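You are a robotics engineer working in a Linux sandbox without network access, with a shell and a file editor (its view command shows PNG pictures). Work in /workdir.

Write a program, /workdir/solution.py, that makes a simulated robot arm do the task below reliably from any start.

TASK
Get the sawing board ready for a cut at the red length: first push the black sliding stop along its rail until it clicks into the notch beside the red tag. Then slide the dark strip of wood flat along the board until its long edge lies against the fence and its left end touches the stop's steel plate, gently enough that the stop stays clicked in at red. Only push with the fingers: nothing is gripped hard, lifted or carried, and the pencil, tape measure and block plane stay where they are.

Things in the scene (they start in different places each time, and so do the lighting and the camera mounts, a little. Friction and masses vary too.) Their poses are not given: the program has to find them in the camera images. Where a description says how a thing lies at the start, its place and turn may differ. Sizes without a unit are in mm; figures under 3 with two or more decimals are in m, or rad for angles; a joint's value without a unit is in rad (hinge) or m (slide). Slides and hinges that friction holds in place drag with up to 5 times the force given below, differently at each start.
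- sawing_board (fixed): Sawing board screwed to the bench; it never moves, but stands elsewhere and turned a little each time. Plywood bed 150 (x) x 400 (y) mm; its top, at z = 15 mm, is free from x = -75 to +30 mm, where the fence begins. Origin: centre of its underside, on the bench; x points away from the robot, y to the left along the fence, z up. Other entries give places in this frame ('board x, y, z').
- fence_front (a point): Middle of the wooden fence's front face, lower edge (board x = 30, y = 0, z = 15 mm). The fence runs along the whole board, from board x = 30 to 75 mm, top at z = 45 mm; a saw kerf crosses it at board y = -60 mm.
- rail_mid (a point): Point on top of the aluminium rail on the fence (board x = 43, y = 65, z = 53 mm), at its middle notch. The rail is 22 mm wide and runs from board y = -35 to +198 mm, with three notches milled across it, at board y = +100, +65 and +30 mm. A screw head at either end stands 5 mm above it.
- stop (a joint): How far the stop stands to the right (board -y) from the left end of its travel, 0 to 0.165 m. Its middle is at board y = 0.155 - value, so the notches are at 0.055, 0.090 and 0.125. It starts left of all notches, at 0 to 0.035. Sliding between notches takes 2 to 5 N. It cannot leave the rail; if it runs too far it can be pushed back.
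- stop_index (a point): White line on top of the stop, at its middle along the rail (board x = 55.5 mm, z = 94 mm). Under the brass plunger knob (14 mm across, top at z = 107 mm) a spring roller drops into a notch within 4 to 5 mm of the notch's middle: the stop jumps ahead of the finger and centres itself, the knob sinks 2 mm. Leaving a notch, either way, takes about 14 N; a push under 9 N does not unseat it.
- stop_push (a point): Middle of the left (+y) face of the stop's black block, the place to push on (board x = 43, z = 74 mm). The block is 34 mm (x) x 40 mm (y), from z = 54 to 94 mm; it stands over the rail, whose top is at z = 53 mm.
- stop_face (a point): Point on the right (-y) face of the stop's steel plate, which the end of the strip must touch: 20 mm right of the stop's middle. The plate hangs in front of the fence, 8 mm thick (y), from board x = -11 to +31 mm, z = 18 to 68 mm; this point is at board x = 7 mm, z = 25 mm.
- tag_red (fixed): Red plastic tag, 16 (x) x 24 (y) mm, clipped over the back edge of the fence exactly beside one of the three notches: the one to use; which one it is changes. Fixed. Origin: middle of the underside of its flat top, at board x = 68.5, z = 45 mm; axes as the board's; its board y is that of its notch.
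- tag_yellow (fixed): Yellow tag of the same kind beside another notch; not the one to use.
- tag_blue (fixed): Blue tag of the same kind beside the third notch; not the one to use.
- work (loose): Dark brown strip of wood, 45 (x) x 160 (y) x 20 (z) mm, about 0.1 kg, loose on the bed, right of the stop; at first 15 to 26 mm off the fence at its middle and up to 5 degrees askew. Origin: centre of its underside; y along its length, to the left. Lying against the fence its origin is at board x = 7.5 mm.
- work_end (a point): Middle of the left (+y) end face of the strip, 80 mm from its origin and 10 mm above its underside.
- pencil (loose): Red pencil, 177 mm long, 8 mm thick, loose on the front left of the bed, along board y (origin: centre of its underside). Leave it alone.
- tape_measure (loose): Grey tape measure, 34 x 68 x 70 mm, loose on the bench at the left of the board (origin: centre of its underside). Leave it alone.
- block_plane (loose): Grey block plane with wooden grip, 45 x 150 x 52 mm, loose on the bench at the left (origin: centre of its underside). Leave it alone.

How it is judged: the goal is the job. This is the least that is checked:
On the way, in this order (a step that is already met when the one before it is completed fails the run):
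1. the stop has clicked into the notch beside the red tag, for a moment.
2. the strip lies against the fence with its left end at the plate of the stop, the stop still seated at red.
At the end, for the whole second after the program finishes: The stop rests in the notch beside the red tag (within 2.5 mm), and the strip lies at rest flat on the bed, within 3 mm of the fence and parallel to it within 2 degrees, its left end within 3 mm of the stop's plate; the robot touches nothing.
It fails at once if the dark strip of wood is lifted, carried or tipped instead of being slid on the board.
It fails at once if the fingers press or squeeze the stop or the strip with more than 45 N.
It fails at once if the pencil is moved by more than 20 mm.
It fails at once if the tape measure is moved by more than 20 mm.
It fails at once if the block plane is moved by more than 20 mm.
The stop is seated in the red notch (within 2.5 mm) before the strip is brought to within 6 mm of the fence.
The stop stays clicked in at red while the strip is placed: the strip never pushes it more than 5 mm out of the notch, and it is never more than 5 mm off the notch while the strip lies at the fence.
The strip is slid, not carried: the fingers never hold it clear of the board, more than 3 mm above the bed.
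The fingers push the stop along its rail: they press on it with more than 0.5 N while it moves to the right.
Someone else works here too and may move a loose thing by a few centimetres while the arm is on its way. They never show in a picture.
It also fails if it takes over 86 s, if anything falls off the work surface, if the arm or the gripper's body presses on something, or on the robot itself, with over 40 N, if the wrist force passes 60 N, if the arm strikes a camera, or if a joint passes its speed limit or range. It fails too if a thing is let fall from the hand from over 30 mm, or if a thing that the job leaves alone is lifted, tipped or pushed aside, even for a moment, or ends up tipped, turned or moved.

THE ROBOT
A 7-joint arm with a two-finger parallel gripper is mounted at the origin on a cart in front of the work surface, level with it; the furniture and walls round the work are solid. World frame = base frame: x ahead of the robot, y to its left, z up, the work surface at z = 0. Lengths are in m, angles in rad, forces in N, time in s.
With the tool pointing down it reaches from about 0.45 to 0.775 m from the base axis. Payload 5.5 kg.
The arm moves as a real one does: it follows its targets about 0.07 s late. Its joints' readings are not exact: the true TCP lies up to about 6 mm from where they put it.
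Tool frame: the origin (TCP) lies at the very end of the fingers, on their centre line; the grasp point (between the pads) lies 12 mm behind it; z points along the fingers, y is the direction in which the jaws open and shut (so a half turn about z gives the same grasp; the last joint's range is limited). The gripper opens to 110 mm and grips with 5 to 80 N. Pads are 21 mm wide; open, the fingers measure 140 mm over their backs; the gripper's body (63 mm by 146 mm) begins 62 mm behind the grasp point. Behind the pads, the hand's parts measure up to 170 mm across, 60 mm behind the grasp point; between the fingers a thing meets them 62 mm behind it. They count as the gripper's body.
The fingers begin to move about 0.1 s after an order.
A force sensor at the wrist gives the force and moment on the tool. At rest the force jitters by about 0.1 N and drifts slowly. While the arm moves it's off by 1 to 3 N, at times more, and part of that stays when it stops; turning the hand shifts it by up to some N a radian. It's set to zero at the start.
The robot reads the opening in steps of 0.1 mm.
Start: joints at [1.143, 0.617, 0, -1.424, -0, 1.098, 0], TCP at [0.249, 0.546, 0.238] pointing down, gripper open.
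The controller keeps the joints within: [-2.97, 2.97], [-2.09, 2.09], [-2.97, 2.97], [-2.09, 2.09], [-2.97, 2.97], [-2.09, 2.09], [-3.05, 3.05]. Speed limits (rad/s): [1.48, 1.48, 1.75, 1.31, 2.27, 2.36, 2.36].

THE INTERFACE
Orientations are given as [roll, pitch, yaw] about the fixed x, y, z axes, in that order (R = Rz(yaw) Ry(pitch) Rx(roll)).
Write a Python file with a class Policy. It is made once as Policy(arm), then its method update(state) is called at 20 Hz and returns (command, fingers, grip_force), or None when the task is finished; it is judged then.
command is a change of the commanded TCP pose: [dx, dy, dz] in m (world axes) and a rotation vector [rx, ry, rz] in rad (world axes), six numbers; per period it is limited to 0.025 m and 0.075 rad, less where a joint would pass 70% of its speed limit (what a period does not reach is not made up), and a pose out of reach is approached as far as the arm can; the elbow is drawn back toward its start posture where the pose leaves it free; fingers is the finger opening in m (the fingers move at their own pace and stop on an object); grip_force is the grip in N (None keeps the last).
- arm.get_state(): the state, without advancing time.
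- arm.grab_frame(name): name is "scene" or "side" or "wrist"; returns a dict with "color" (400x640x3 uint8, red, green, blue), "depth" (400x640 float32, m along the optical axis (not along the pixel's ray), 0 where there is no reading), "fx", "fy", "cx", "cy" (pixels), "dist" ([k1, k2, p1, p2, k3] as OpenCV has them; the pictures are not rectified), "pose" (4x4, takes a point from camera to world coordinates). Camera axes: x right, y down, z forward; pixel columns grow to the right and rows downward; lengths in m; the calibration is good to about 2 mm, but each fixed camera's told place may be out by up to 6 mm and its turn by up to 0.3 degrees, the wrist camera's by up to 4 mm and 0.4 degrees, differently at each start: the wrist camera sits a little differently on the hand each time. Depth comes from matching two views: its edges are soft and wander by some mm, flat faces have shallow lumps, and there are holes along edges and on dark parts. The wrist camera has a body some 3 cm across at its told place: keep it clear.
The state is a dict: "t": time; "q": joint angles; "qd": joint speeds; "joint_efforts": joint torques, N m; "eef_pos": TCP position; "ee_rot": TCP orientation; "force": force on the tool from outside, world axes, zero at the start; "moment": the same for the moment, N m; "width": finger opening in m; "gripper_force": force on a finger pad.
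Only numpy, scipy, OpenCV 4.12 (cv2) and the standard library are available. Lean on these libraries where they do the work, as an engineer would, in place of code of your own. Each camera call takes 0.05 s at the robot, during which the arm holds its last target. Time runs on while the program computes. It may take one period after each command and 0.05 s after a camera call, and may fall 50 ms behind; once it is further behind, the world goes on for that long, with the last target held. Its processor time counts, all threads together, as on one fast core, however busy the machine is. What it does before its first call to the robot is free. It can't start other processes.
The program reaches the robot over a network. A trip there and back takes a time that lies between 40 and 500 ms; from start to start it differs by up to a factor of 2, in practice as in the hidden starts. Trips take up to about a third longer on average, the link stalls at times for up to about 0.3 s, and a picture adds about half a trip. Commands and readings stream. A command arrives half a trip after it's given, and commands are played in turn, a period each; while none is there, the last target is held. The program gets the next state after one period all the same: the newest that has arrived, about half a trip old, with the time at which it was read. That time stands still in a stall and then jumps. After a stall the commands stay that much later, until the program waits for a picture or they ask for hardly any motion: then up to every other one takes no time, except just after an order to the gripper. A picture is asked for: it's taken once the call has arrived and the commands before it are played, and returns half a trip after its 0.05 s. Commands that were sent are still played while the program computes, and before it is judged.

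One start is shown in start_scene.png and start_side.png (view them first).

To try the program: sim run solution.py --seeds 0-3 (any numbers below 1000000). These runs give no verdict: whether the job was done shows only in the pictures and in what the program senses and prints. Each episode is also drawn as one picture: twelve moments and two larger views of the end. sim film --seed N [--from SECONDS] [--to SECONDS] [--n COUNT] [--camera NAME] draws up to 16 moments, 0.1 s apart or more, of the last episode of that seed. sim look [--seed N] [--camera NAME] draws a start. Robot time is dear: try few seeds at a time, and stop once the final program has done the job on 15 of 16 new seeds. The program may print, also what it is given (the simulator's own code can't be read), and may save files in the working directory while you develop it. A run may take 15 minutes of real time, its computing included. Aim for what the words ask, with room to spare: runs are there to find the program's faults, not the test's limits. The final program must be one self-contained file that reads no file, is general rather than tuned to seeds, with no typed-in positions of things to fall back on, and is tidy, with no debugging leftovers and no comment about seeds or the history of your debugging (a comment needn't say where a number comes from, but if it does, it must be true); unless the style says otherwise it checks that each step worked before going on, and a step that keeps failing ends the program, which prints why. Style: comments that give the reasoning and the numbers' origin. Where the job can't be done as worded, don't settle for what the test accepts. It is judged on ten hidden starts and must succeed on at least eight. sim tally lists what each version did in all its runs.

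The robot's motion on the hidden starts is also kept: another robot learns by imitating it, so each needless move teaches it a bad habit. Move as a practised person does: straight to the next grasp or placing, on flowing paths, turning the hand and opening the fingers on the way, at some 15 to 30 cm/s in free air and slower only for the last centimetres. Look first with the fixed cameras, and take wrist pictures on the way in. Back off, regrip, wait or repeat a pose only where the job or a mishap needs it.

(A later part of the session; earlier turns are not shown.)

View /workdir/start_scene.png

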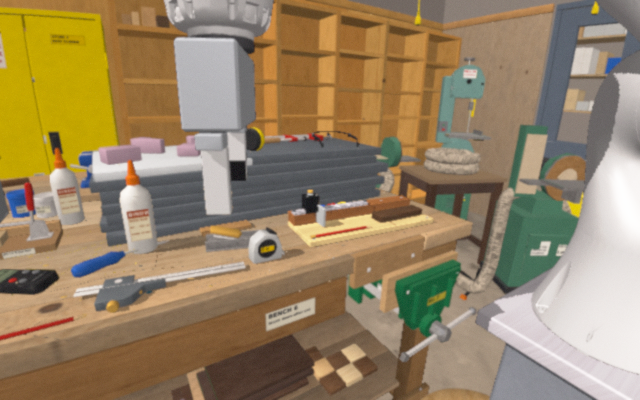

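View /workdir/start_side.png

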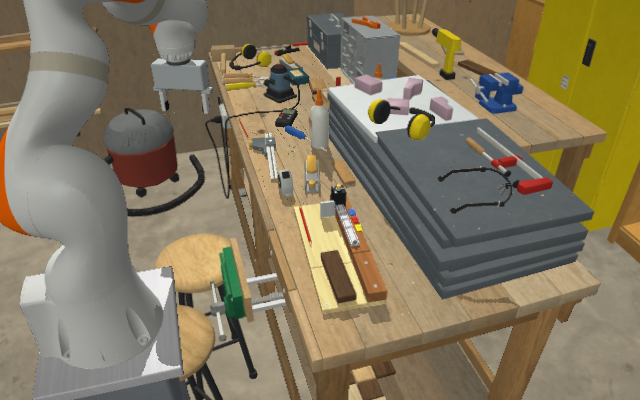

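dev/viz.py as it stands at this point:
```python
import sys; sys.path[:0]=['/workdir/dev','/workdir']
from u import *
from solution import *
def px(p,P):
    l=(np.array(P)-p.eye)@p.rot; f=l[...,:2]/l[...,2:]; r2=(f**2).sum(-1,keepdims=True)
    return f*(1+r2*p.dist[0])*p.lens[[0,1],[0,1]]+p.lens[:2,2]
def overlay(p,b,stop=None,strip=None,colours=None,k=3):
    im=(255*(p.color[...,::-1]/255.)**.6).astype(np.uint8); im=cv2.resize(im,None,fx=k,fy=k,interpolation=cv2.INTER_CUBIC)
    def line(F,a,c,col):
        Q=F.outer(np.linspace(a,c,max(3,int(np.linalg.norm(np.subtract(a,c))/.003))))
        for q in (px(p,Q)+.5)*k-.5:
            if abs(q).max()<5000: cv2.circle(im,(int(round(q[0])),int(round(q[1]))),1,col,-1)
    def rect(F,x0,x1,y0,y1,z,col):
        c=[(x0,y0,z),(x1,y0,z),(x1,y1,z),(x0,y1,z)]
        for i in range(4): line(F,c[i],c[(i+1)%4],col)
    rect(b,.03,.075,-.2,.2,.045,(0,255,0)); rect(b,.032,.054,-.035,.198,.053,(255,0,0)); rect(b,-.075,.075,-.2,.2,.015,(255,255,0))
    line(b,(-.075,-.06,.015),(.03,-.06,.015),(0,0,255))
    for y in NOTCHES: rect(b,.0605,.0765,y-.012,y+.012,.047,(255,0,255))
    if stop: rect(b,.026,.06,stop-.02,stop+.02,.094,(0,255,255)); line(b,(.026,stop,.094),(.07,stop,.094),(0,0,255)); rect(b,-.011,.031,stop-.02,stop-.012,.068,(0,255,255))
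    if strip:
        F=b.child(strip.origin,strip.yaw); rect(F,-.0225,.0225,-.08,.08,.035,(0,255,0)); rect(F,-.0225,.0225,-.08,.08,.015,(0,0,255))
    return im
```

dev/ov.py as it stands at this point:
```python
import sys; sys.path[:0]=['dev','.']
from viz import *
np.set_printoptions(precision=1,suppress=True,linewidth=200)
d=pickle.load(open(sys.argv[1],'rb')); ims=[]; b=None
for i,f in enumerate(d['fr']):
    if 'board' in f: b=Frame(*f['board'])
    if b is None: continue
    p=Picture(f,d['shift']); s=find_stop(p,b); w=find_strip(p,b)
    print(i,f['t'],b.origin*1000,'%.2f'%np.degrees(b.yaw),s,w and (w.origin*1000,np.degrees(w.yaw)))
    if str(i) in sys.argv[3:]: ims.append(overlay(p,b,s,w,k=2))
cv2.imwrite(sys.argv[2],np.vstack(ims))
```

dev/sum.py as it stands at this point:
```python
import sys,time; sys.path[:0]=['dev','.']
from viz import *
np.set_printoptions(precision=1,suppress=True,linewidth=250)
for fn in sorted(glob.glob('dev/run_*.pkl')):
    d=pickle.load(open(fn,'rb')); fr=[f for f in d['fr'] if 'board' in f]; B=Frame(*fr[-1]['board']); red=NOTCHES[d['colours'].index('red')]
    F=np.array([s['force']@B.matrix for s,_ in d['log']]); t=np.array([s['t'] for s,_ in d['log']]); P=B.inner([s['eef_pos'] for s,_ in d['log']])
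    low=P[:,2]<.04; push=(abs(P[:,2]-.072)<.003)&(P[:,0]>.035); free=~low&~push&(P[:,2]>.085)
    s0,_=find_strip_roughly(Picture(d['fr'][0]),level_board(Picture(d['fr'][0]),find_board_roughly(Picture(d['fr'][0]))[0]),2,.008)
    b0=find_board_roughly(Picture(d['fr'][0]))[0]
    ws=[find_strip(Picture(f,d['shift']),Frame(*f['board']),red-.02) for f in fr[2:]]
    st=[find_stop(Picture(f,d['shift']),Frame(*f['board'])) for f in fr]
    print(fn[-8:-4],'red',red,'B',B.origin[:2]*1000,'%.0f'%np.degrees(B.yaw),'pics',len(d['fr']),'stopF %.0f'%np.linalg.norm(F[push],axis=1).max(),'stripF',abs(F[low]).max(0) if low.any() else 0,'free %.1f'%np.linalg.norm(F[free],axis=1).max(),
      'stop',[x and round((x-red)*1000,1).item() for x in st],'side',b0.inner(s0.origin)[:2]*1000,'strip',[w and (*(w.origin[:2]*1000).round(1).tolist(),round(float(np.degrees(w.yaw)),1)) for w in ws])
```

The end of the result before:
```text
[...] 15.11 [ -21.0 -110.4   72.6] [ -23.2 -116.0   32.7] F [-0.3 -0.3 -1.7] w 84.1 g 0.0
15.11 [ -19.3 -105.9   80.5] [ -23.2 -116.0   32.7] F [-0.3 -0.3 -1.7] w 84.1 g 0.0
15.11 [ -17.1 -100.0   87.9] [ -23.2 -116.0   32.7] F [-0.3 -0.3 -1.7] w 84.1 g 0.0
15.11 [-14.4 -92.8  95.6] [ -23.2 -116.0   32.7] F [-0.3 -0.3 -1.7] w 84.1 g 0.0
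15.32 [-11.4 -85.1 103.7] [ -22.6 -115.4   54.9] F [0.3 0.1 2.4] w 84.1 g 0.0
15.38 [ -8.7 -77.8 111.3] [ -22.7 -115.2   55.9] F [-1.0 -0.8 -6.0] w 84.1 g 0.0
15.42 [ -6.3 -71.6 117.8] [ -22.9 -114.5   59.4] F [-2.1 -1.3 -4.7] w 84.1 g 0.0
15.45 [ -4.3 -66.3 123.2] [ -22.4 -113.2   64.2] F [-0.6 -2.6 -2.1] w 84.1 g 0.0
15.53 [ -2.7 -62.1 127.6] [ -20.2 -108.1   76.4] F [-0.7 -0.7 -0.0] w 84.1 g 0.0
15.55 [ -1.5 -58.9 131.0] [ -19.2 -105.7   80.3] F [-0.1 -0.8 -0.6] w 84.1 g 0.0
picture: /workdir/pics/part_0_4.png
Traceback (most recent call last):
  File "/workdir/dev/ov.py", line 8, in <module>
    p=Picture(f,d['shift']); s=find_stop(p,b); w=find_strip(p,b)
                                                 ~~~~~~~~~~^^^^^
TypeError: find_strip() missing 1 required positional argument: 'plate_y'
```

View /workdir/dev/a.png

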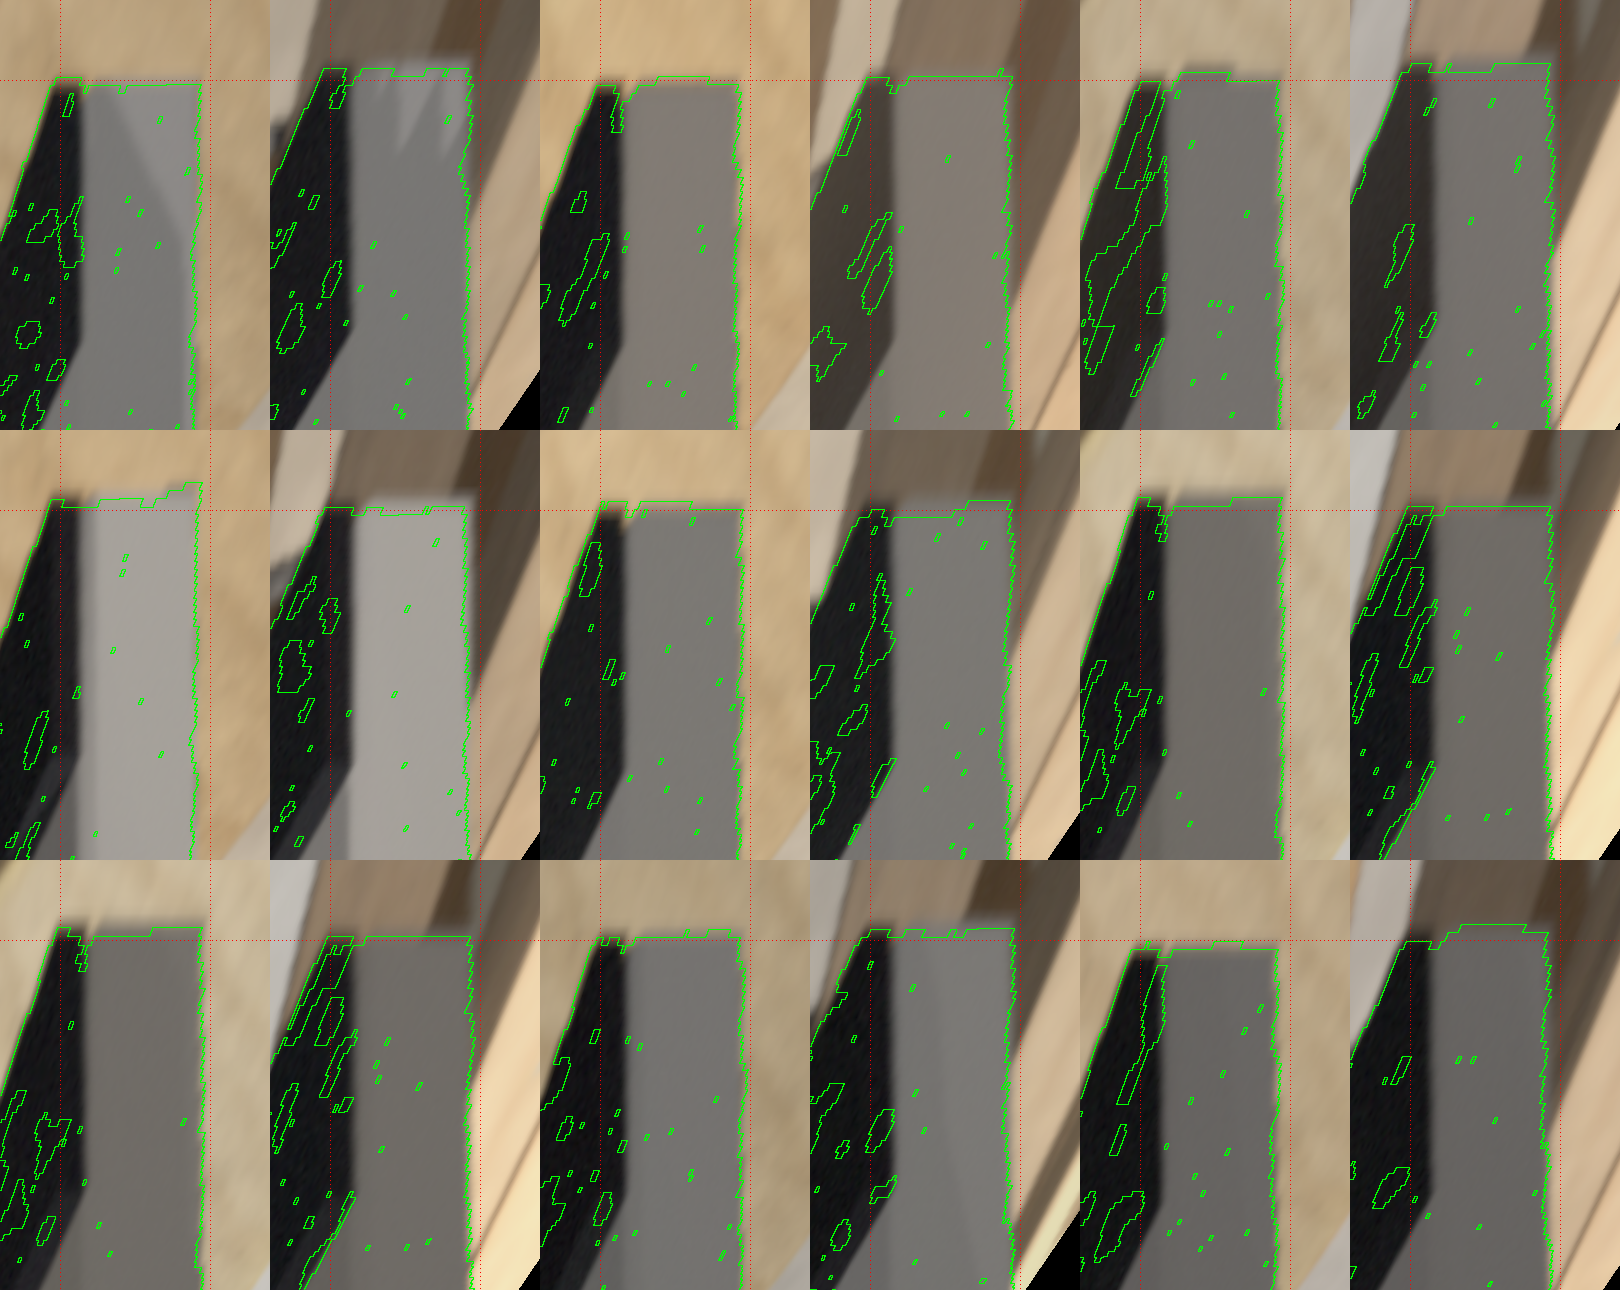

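```bash
cd /workdir; sed -i 's/find_strip(p,b)/find_strip(p,b,NOTCHES[d["colours"].index("red")]-.02)/' dev/ov.py; for i in $(seq 100 147); do sim look --seed $i --camera side >/dev/null; done; python3 - <<'E'
import cv2,numpy as np
ims=[]
for i in range(100,148):
    im=cv2.imread('pics/look_%d.png'%i); im=cv2.resize(im[165:345,270:415],None,fx=1.65,fy=1.65,interpolation=cv2.INTER_CUBIC); cv2.putText(im,str(i),(2,290),0,.6,(255,255,255),2); ims.append(im)
cv2.imwrite('dev/a.png',np.vstack([np.hstack(ims[k:k+8]) for k in range(0,48,8)]))
E
```

View /workdir/dev/a.png

View /workdir/pics/part_0_4.png

```text
[ WARN:0@0.011] global loadsave.cpp:275 findDecoder imread_('pics/look_100.png'): can't open/read file: check file path/integrity
Traceback (most recent call last):
  File "<stdin>", line 4, in <module>
TypeError: 'NoneType' object is not subscriptable
```

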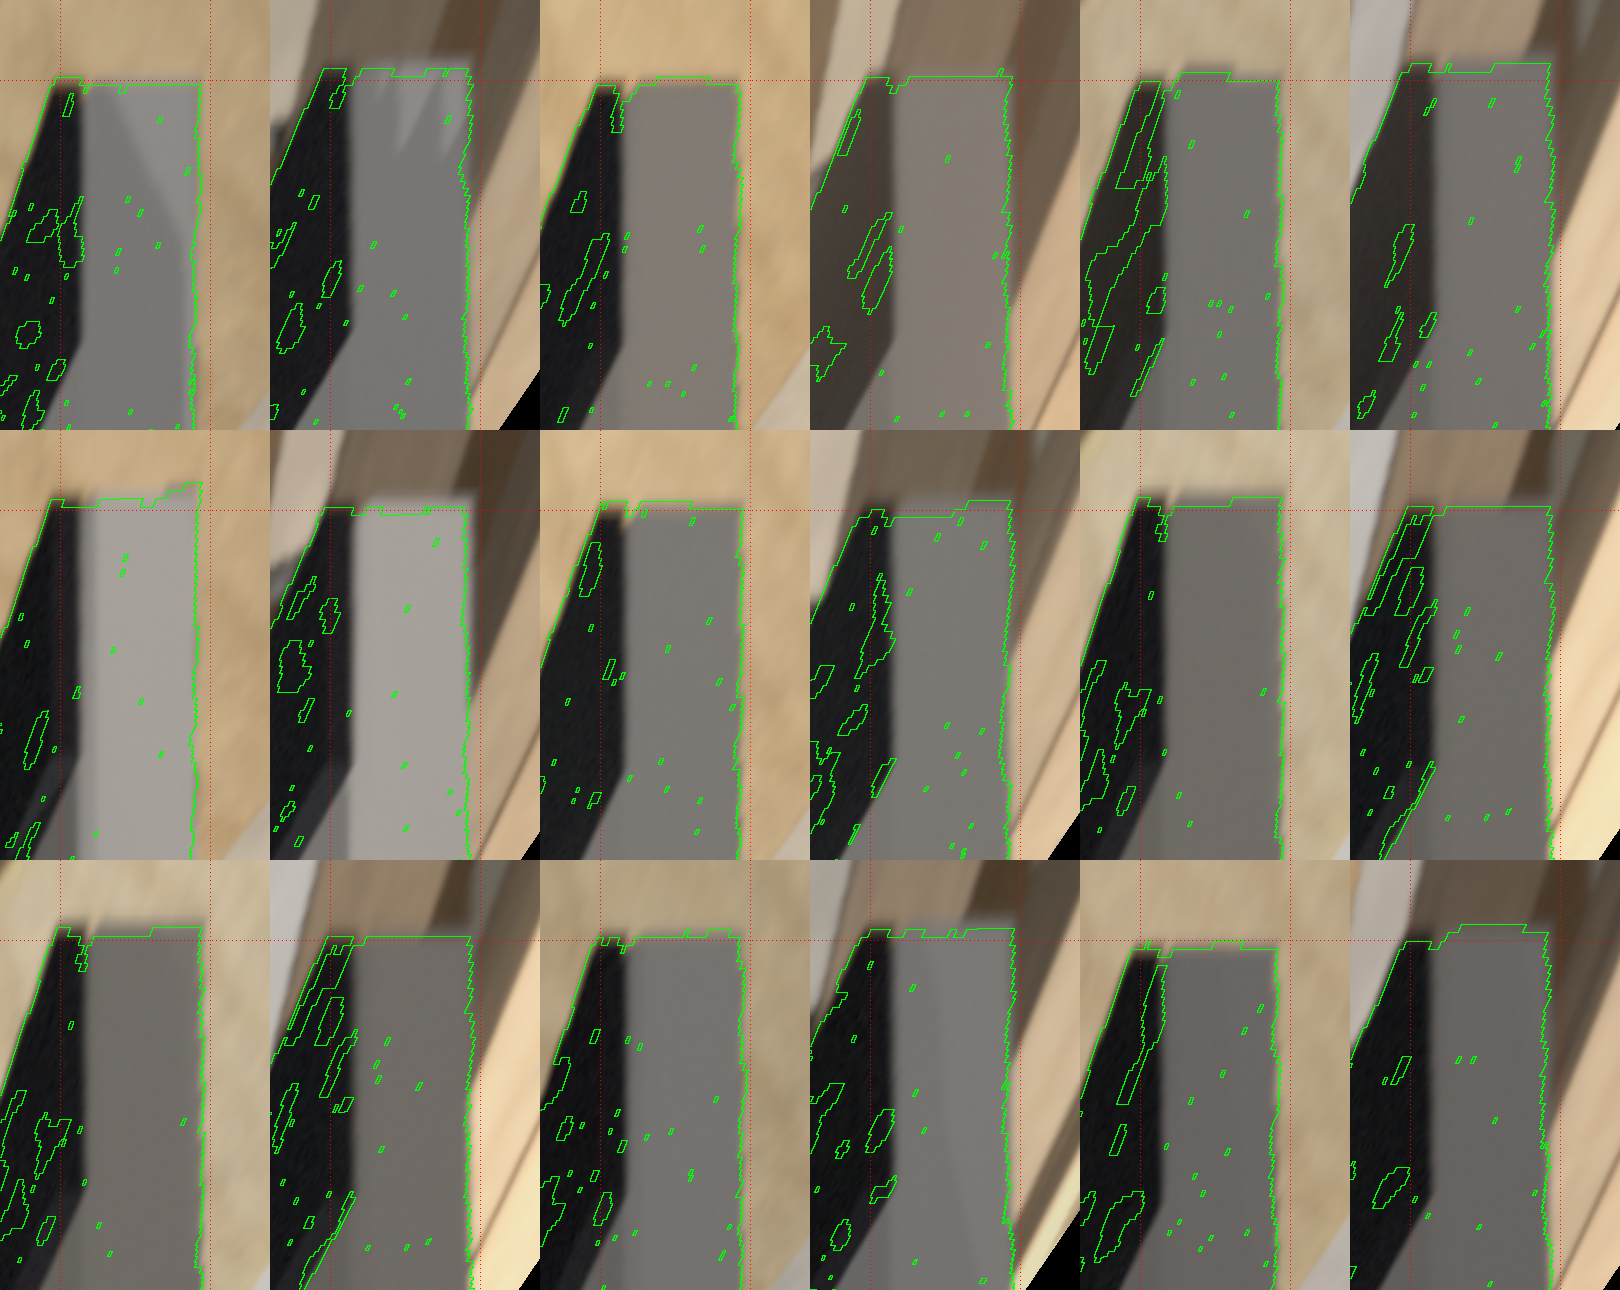

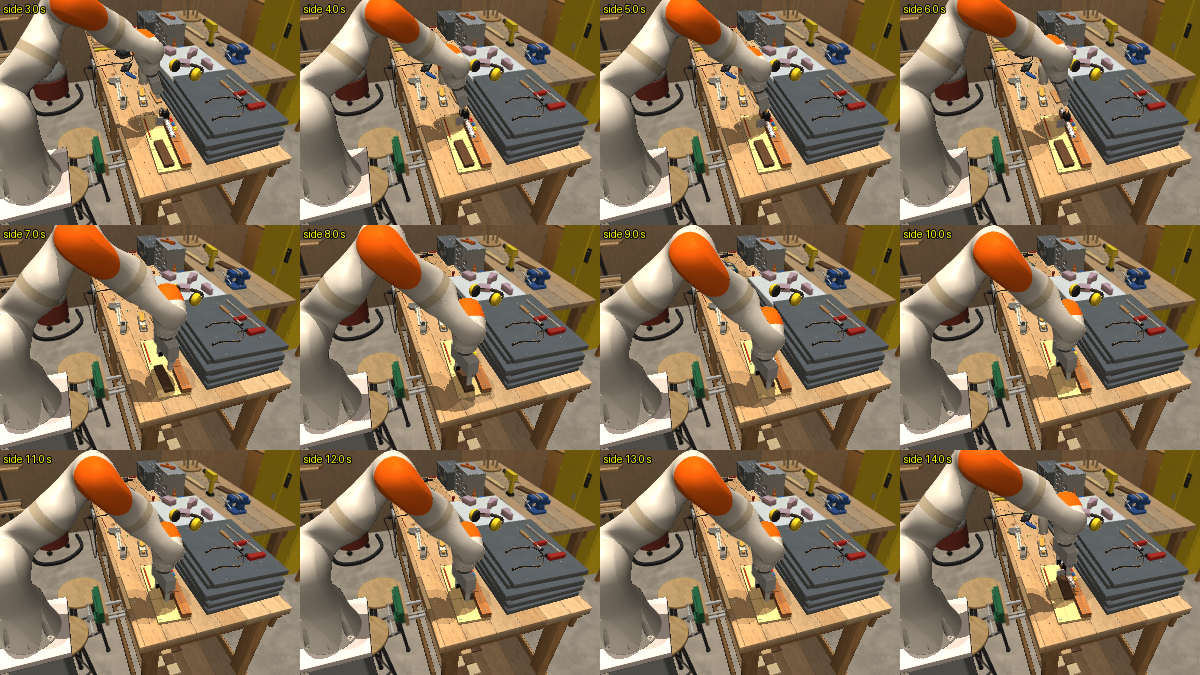

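```bash
cd /workdir; ls -tr pics | tail -50 | tr '\n' ' '; python3 - <<'E'
import cv2,numpy as np,glob,os
fs=sorted(glob.glob('pics/look_*.png'),key=os.path.getmtime)[-48:]
ims=[]
for i,f in enumerate(fs):
    im=cv2.imread(f); im=cv2.resize(im[165:345,270:415],None,fx=1.65,fy=1.65,interpolation=cv2.INTER_CUBIC); cv2.putText(im,str(100+i),(2,290),0,.6,(255,255,255),2); ims.append(im)
cv2.imwrite('dev/m.png',np.vstack([np.hstack(ims[k:k+8]) for k in range(0,len(ims)//8*8,8)]))
E
cat > dev/clr.py <<'E'
import sys; sys.path[:0]=['dev','.']
from viz import *
from scipy.spatial import cKDTree
for fn in sorted(glob.glob('dev/run_*.pkl')):
    d=pickle.load(open(fn,'rb')); P=Picture(d['fr'][0]).cloud(1); P=P[(P[:,0]>.69)&(P[:,2]>.11)&(P[:,2]<.4)&(P[:,0]<1)]
    T=cKDTree(P); C=np.array([s['eef_pos']+Rotation.from_euler('xyz',s['ee_rot']).apply((-.0685,.006,-.138)) for s,_ in d['log']])
    D=T.query(C,k=10)[0][:,-1]; k=D.argmin(); print(fn[-8:-4],'camera centre to slabs %.0f mm'%(D[k]*1000),C[k].round(3),'t %.1f'%d['log'][k][0]['t'])
E
python3 dev/clr.py
```

View /workdir/dev/m.png

```text
film_23_11.png part_0_4.png look_2.png look_3.png look_4.png look_5.png look_6.png look_7.png look_8.png look_9.png look_10.png look_11.png look_12.png look_13.png look_14.png look_15.png look_16.png look_17.png look_18.png look_19.png look_20.png look_21.png look_22.png look_23.png look_24.png look_25.png look_26.png look_27.png look_28.png look_29.png look_30.png look_31.png look_32.png look_33.png look_34.png look_35.png look_36.png look_37.png look_38.png look_39.png look_40.png look_41.png look_42.png look_43.png look_44.png look_45.png look_46.png look_47.png look_48.png look_49.png 1728 camera centre to slabs 79 mm [0.66  0.038 0.167] t 11.8
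1729 camera centre to slabs 139 mm [0.623 0.233 0.227] t 4.0
1733 camera centre to slabs 136 mm [0.587 0.018 0.167] t 9.6
1730 camera centre to slabs 83 mm [0.653 0.014 0.167] t 11.0
1760 camera centre to slabs 95 mm [ 0.634 -0.062  0.167] t 13.0
1763 camera centre to slabs 120 mm [0.643 0.185 0.227] t 4.3
```

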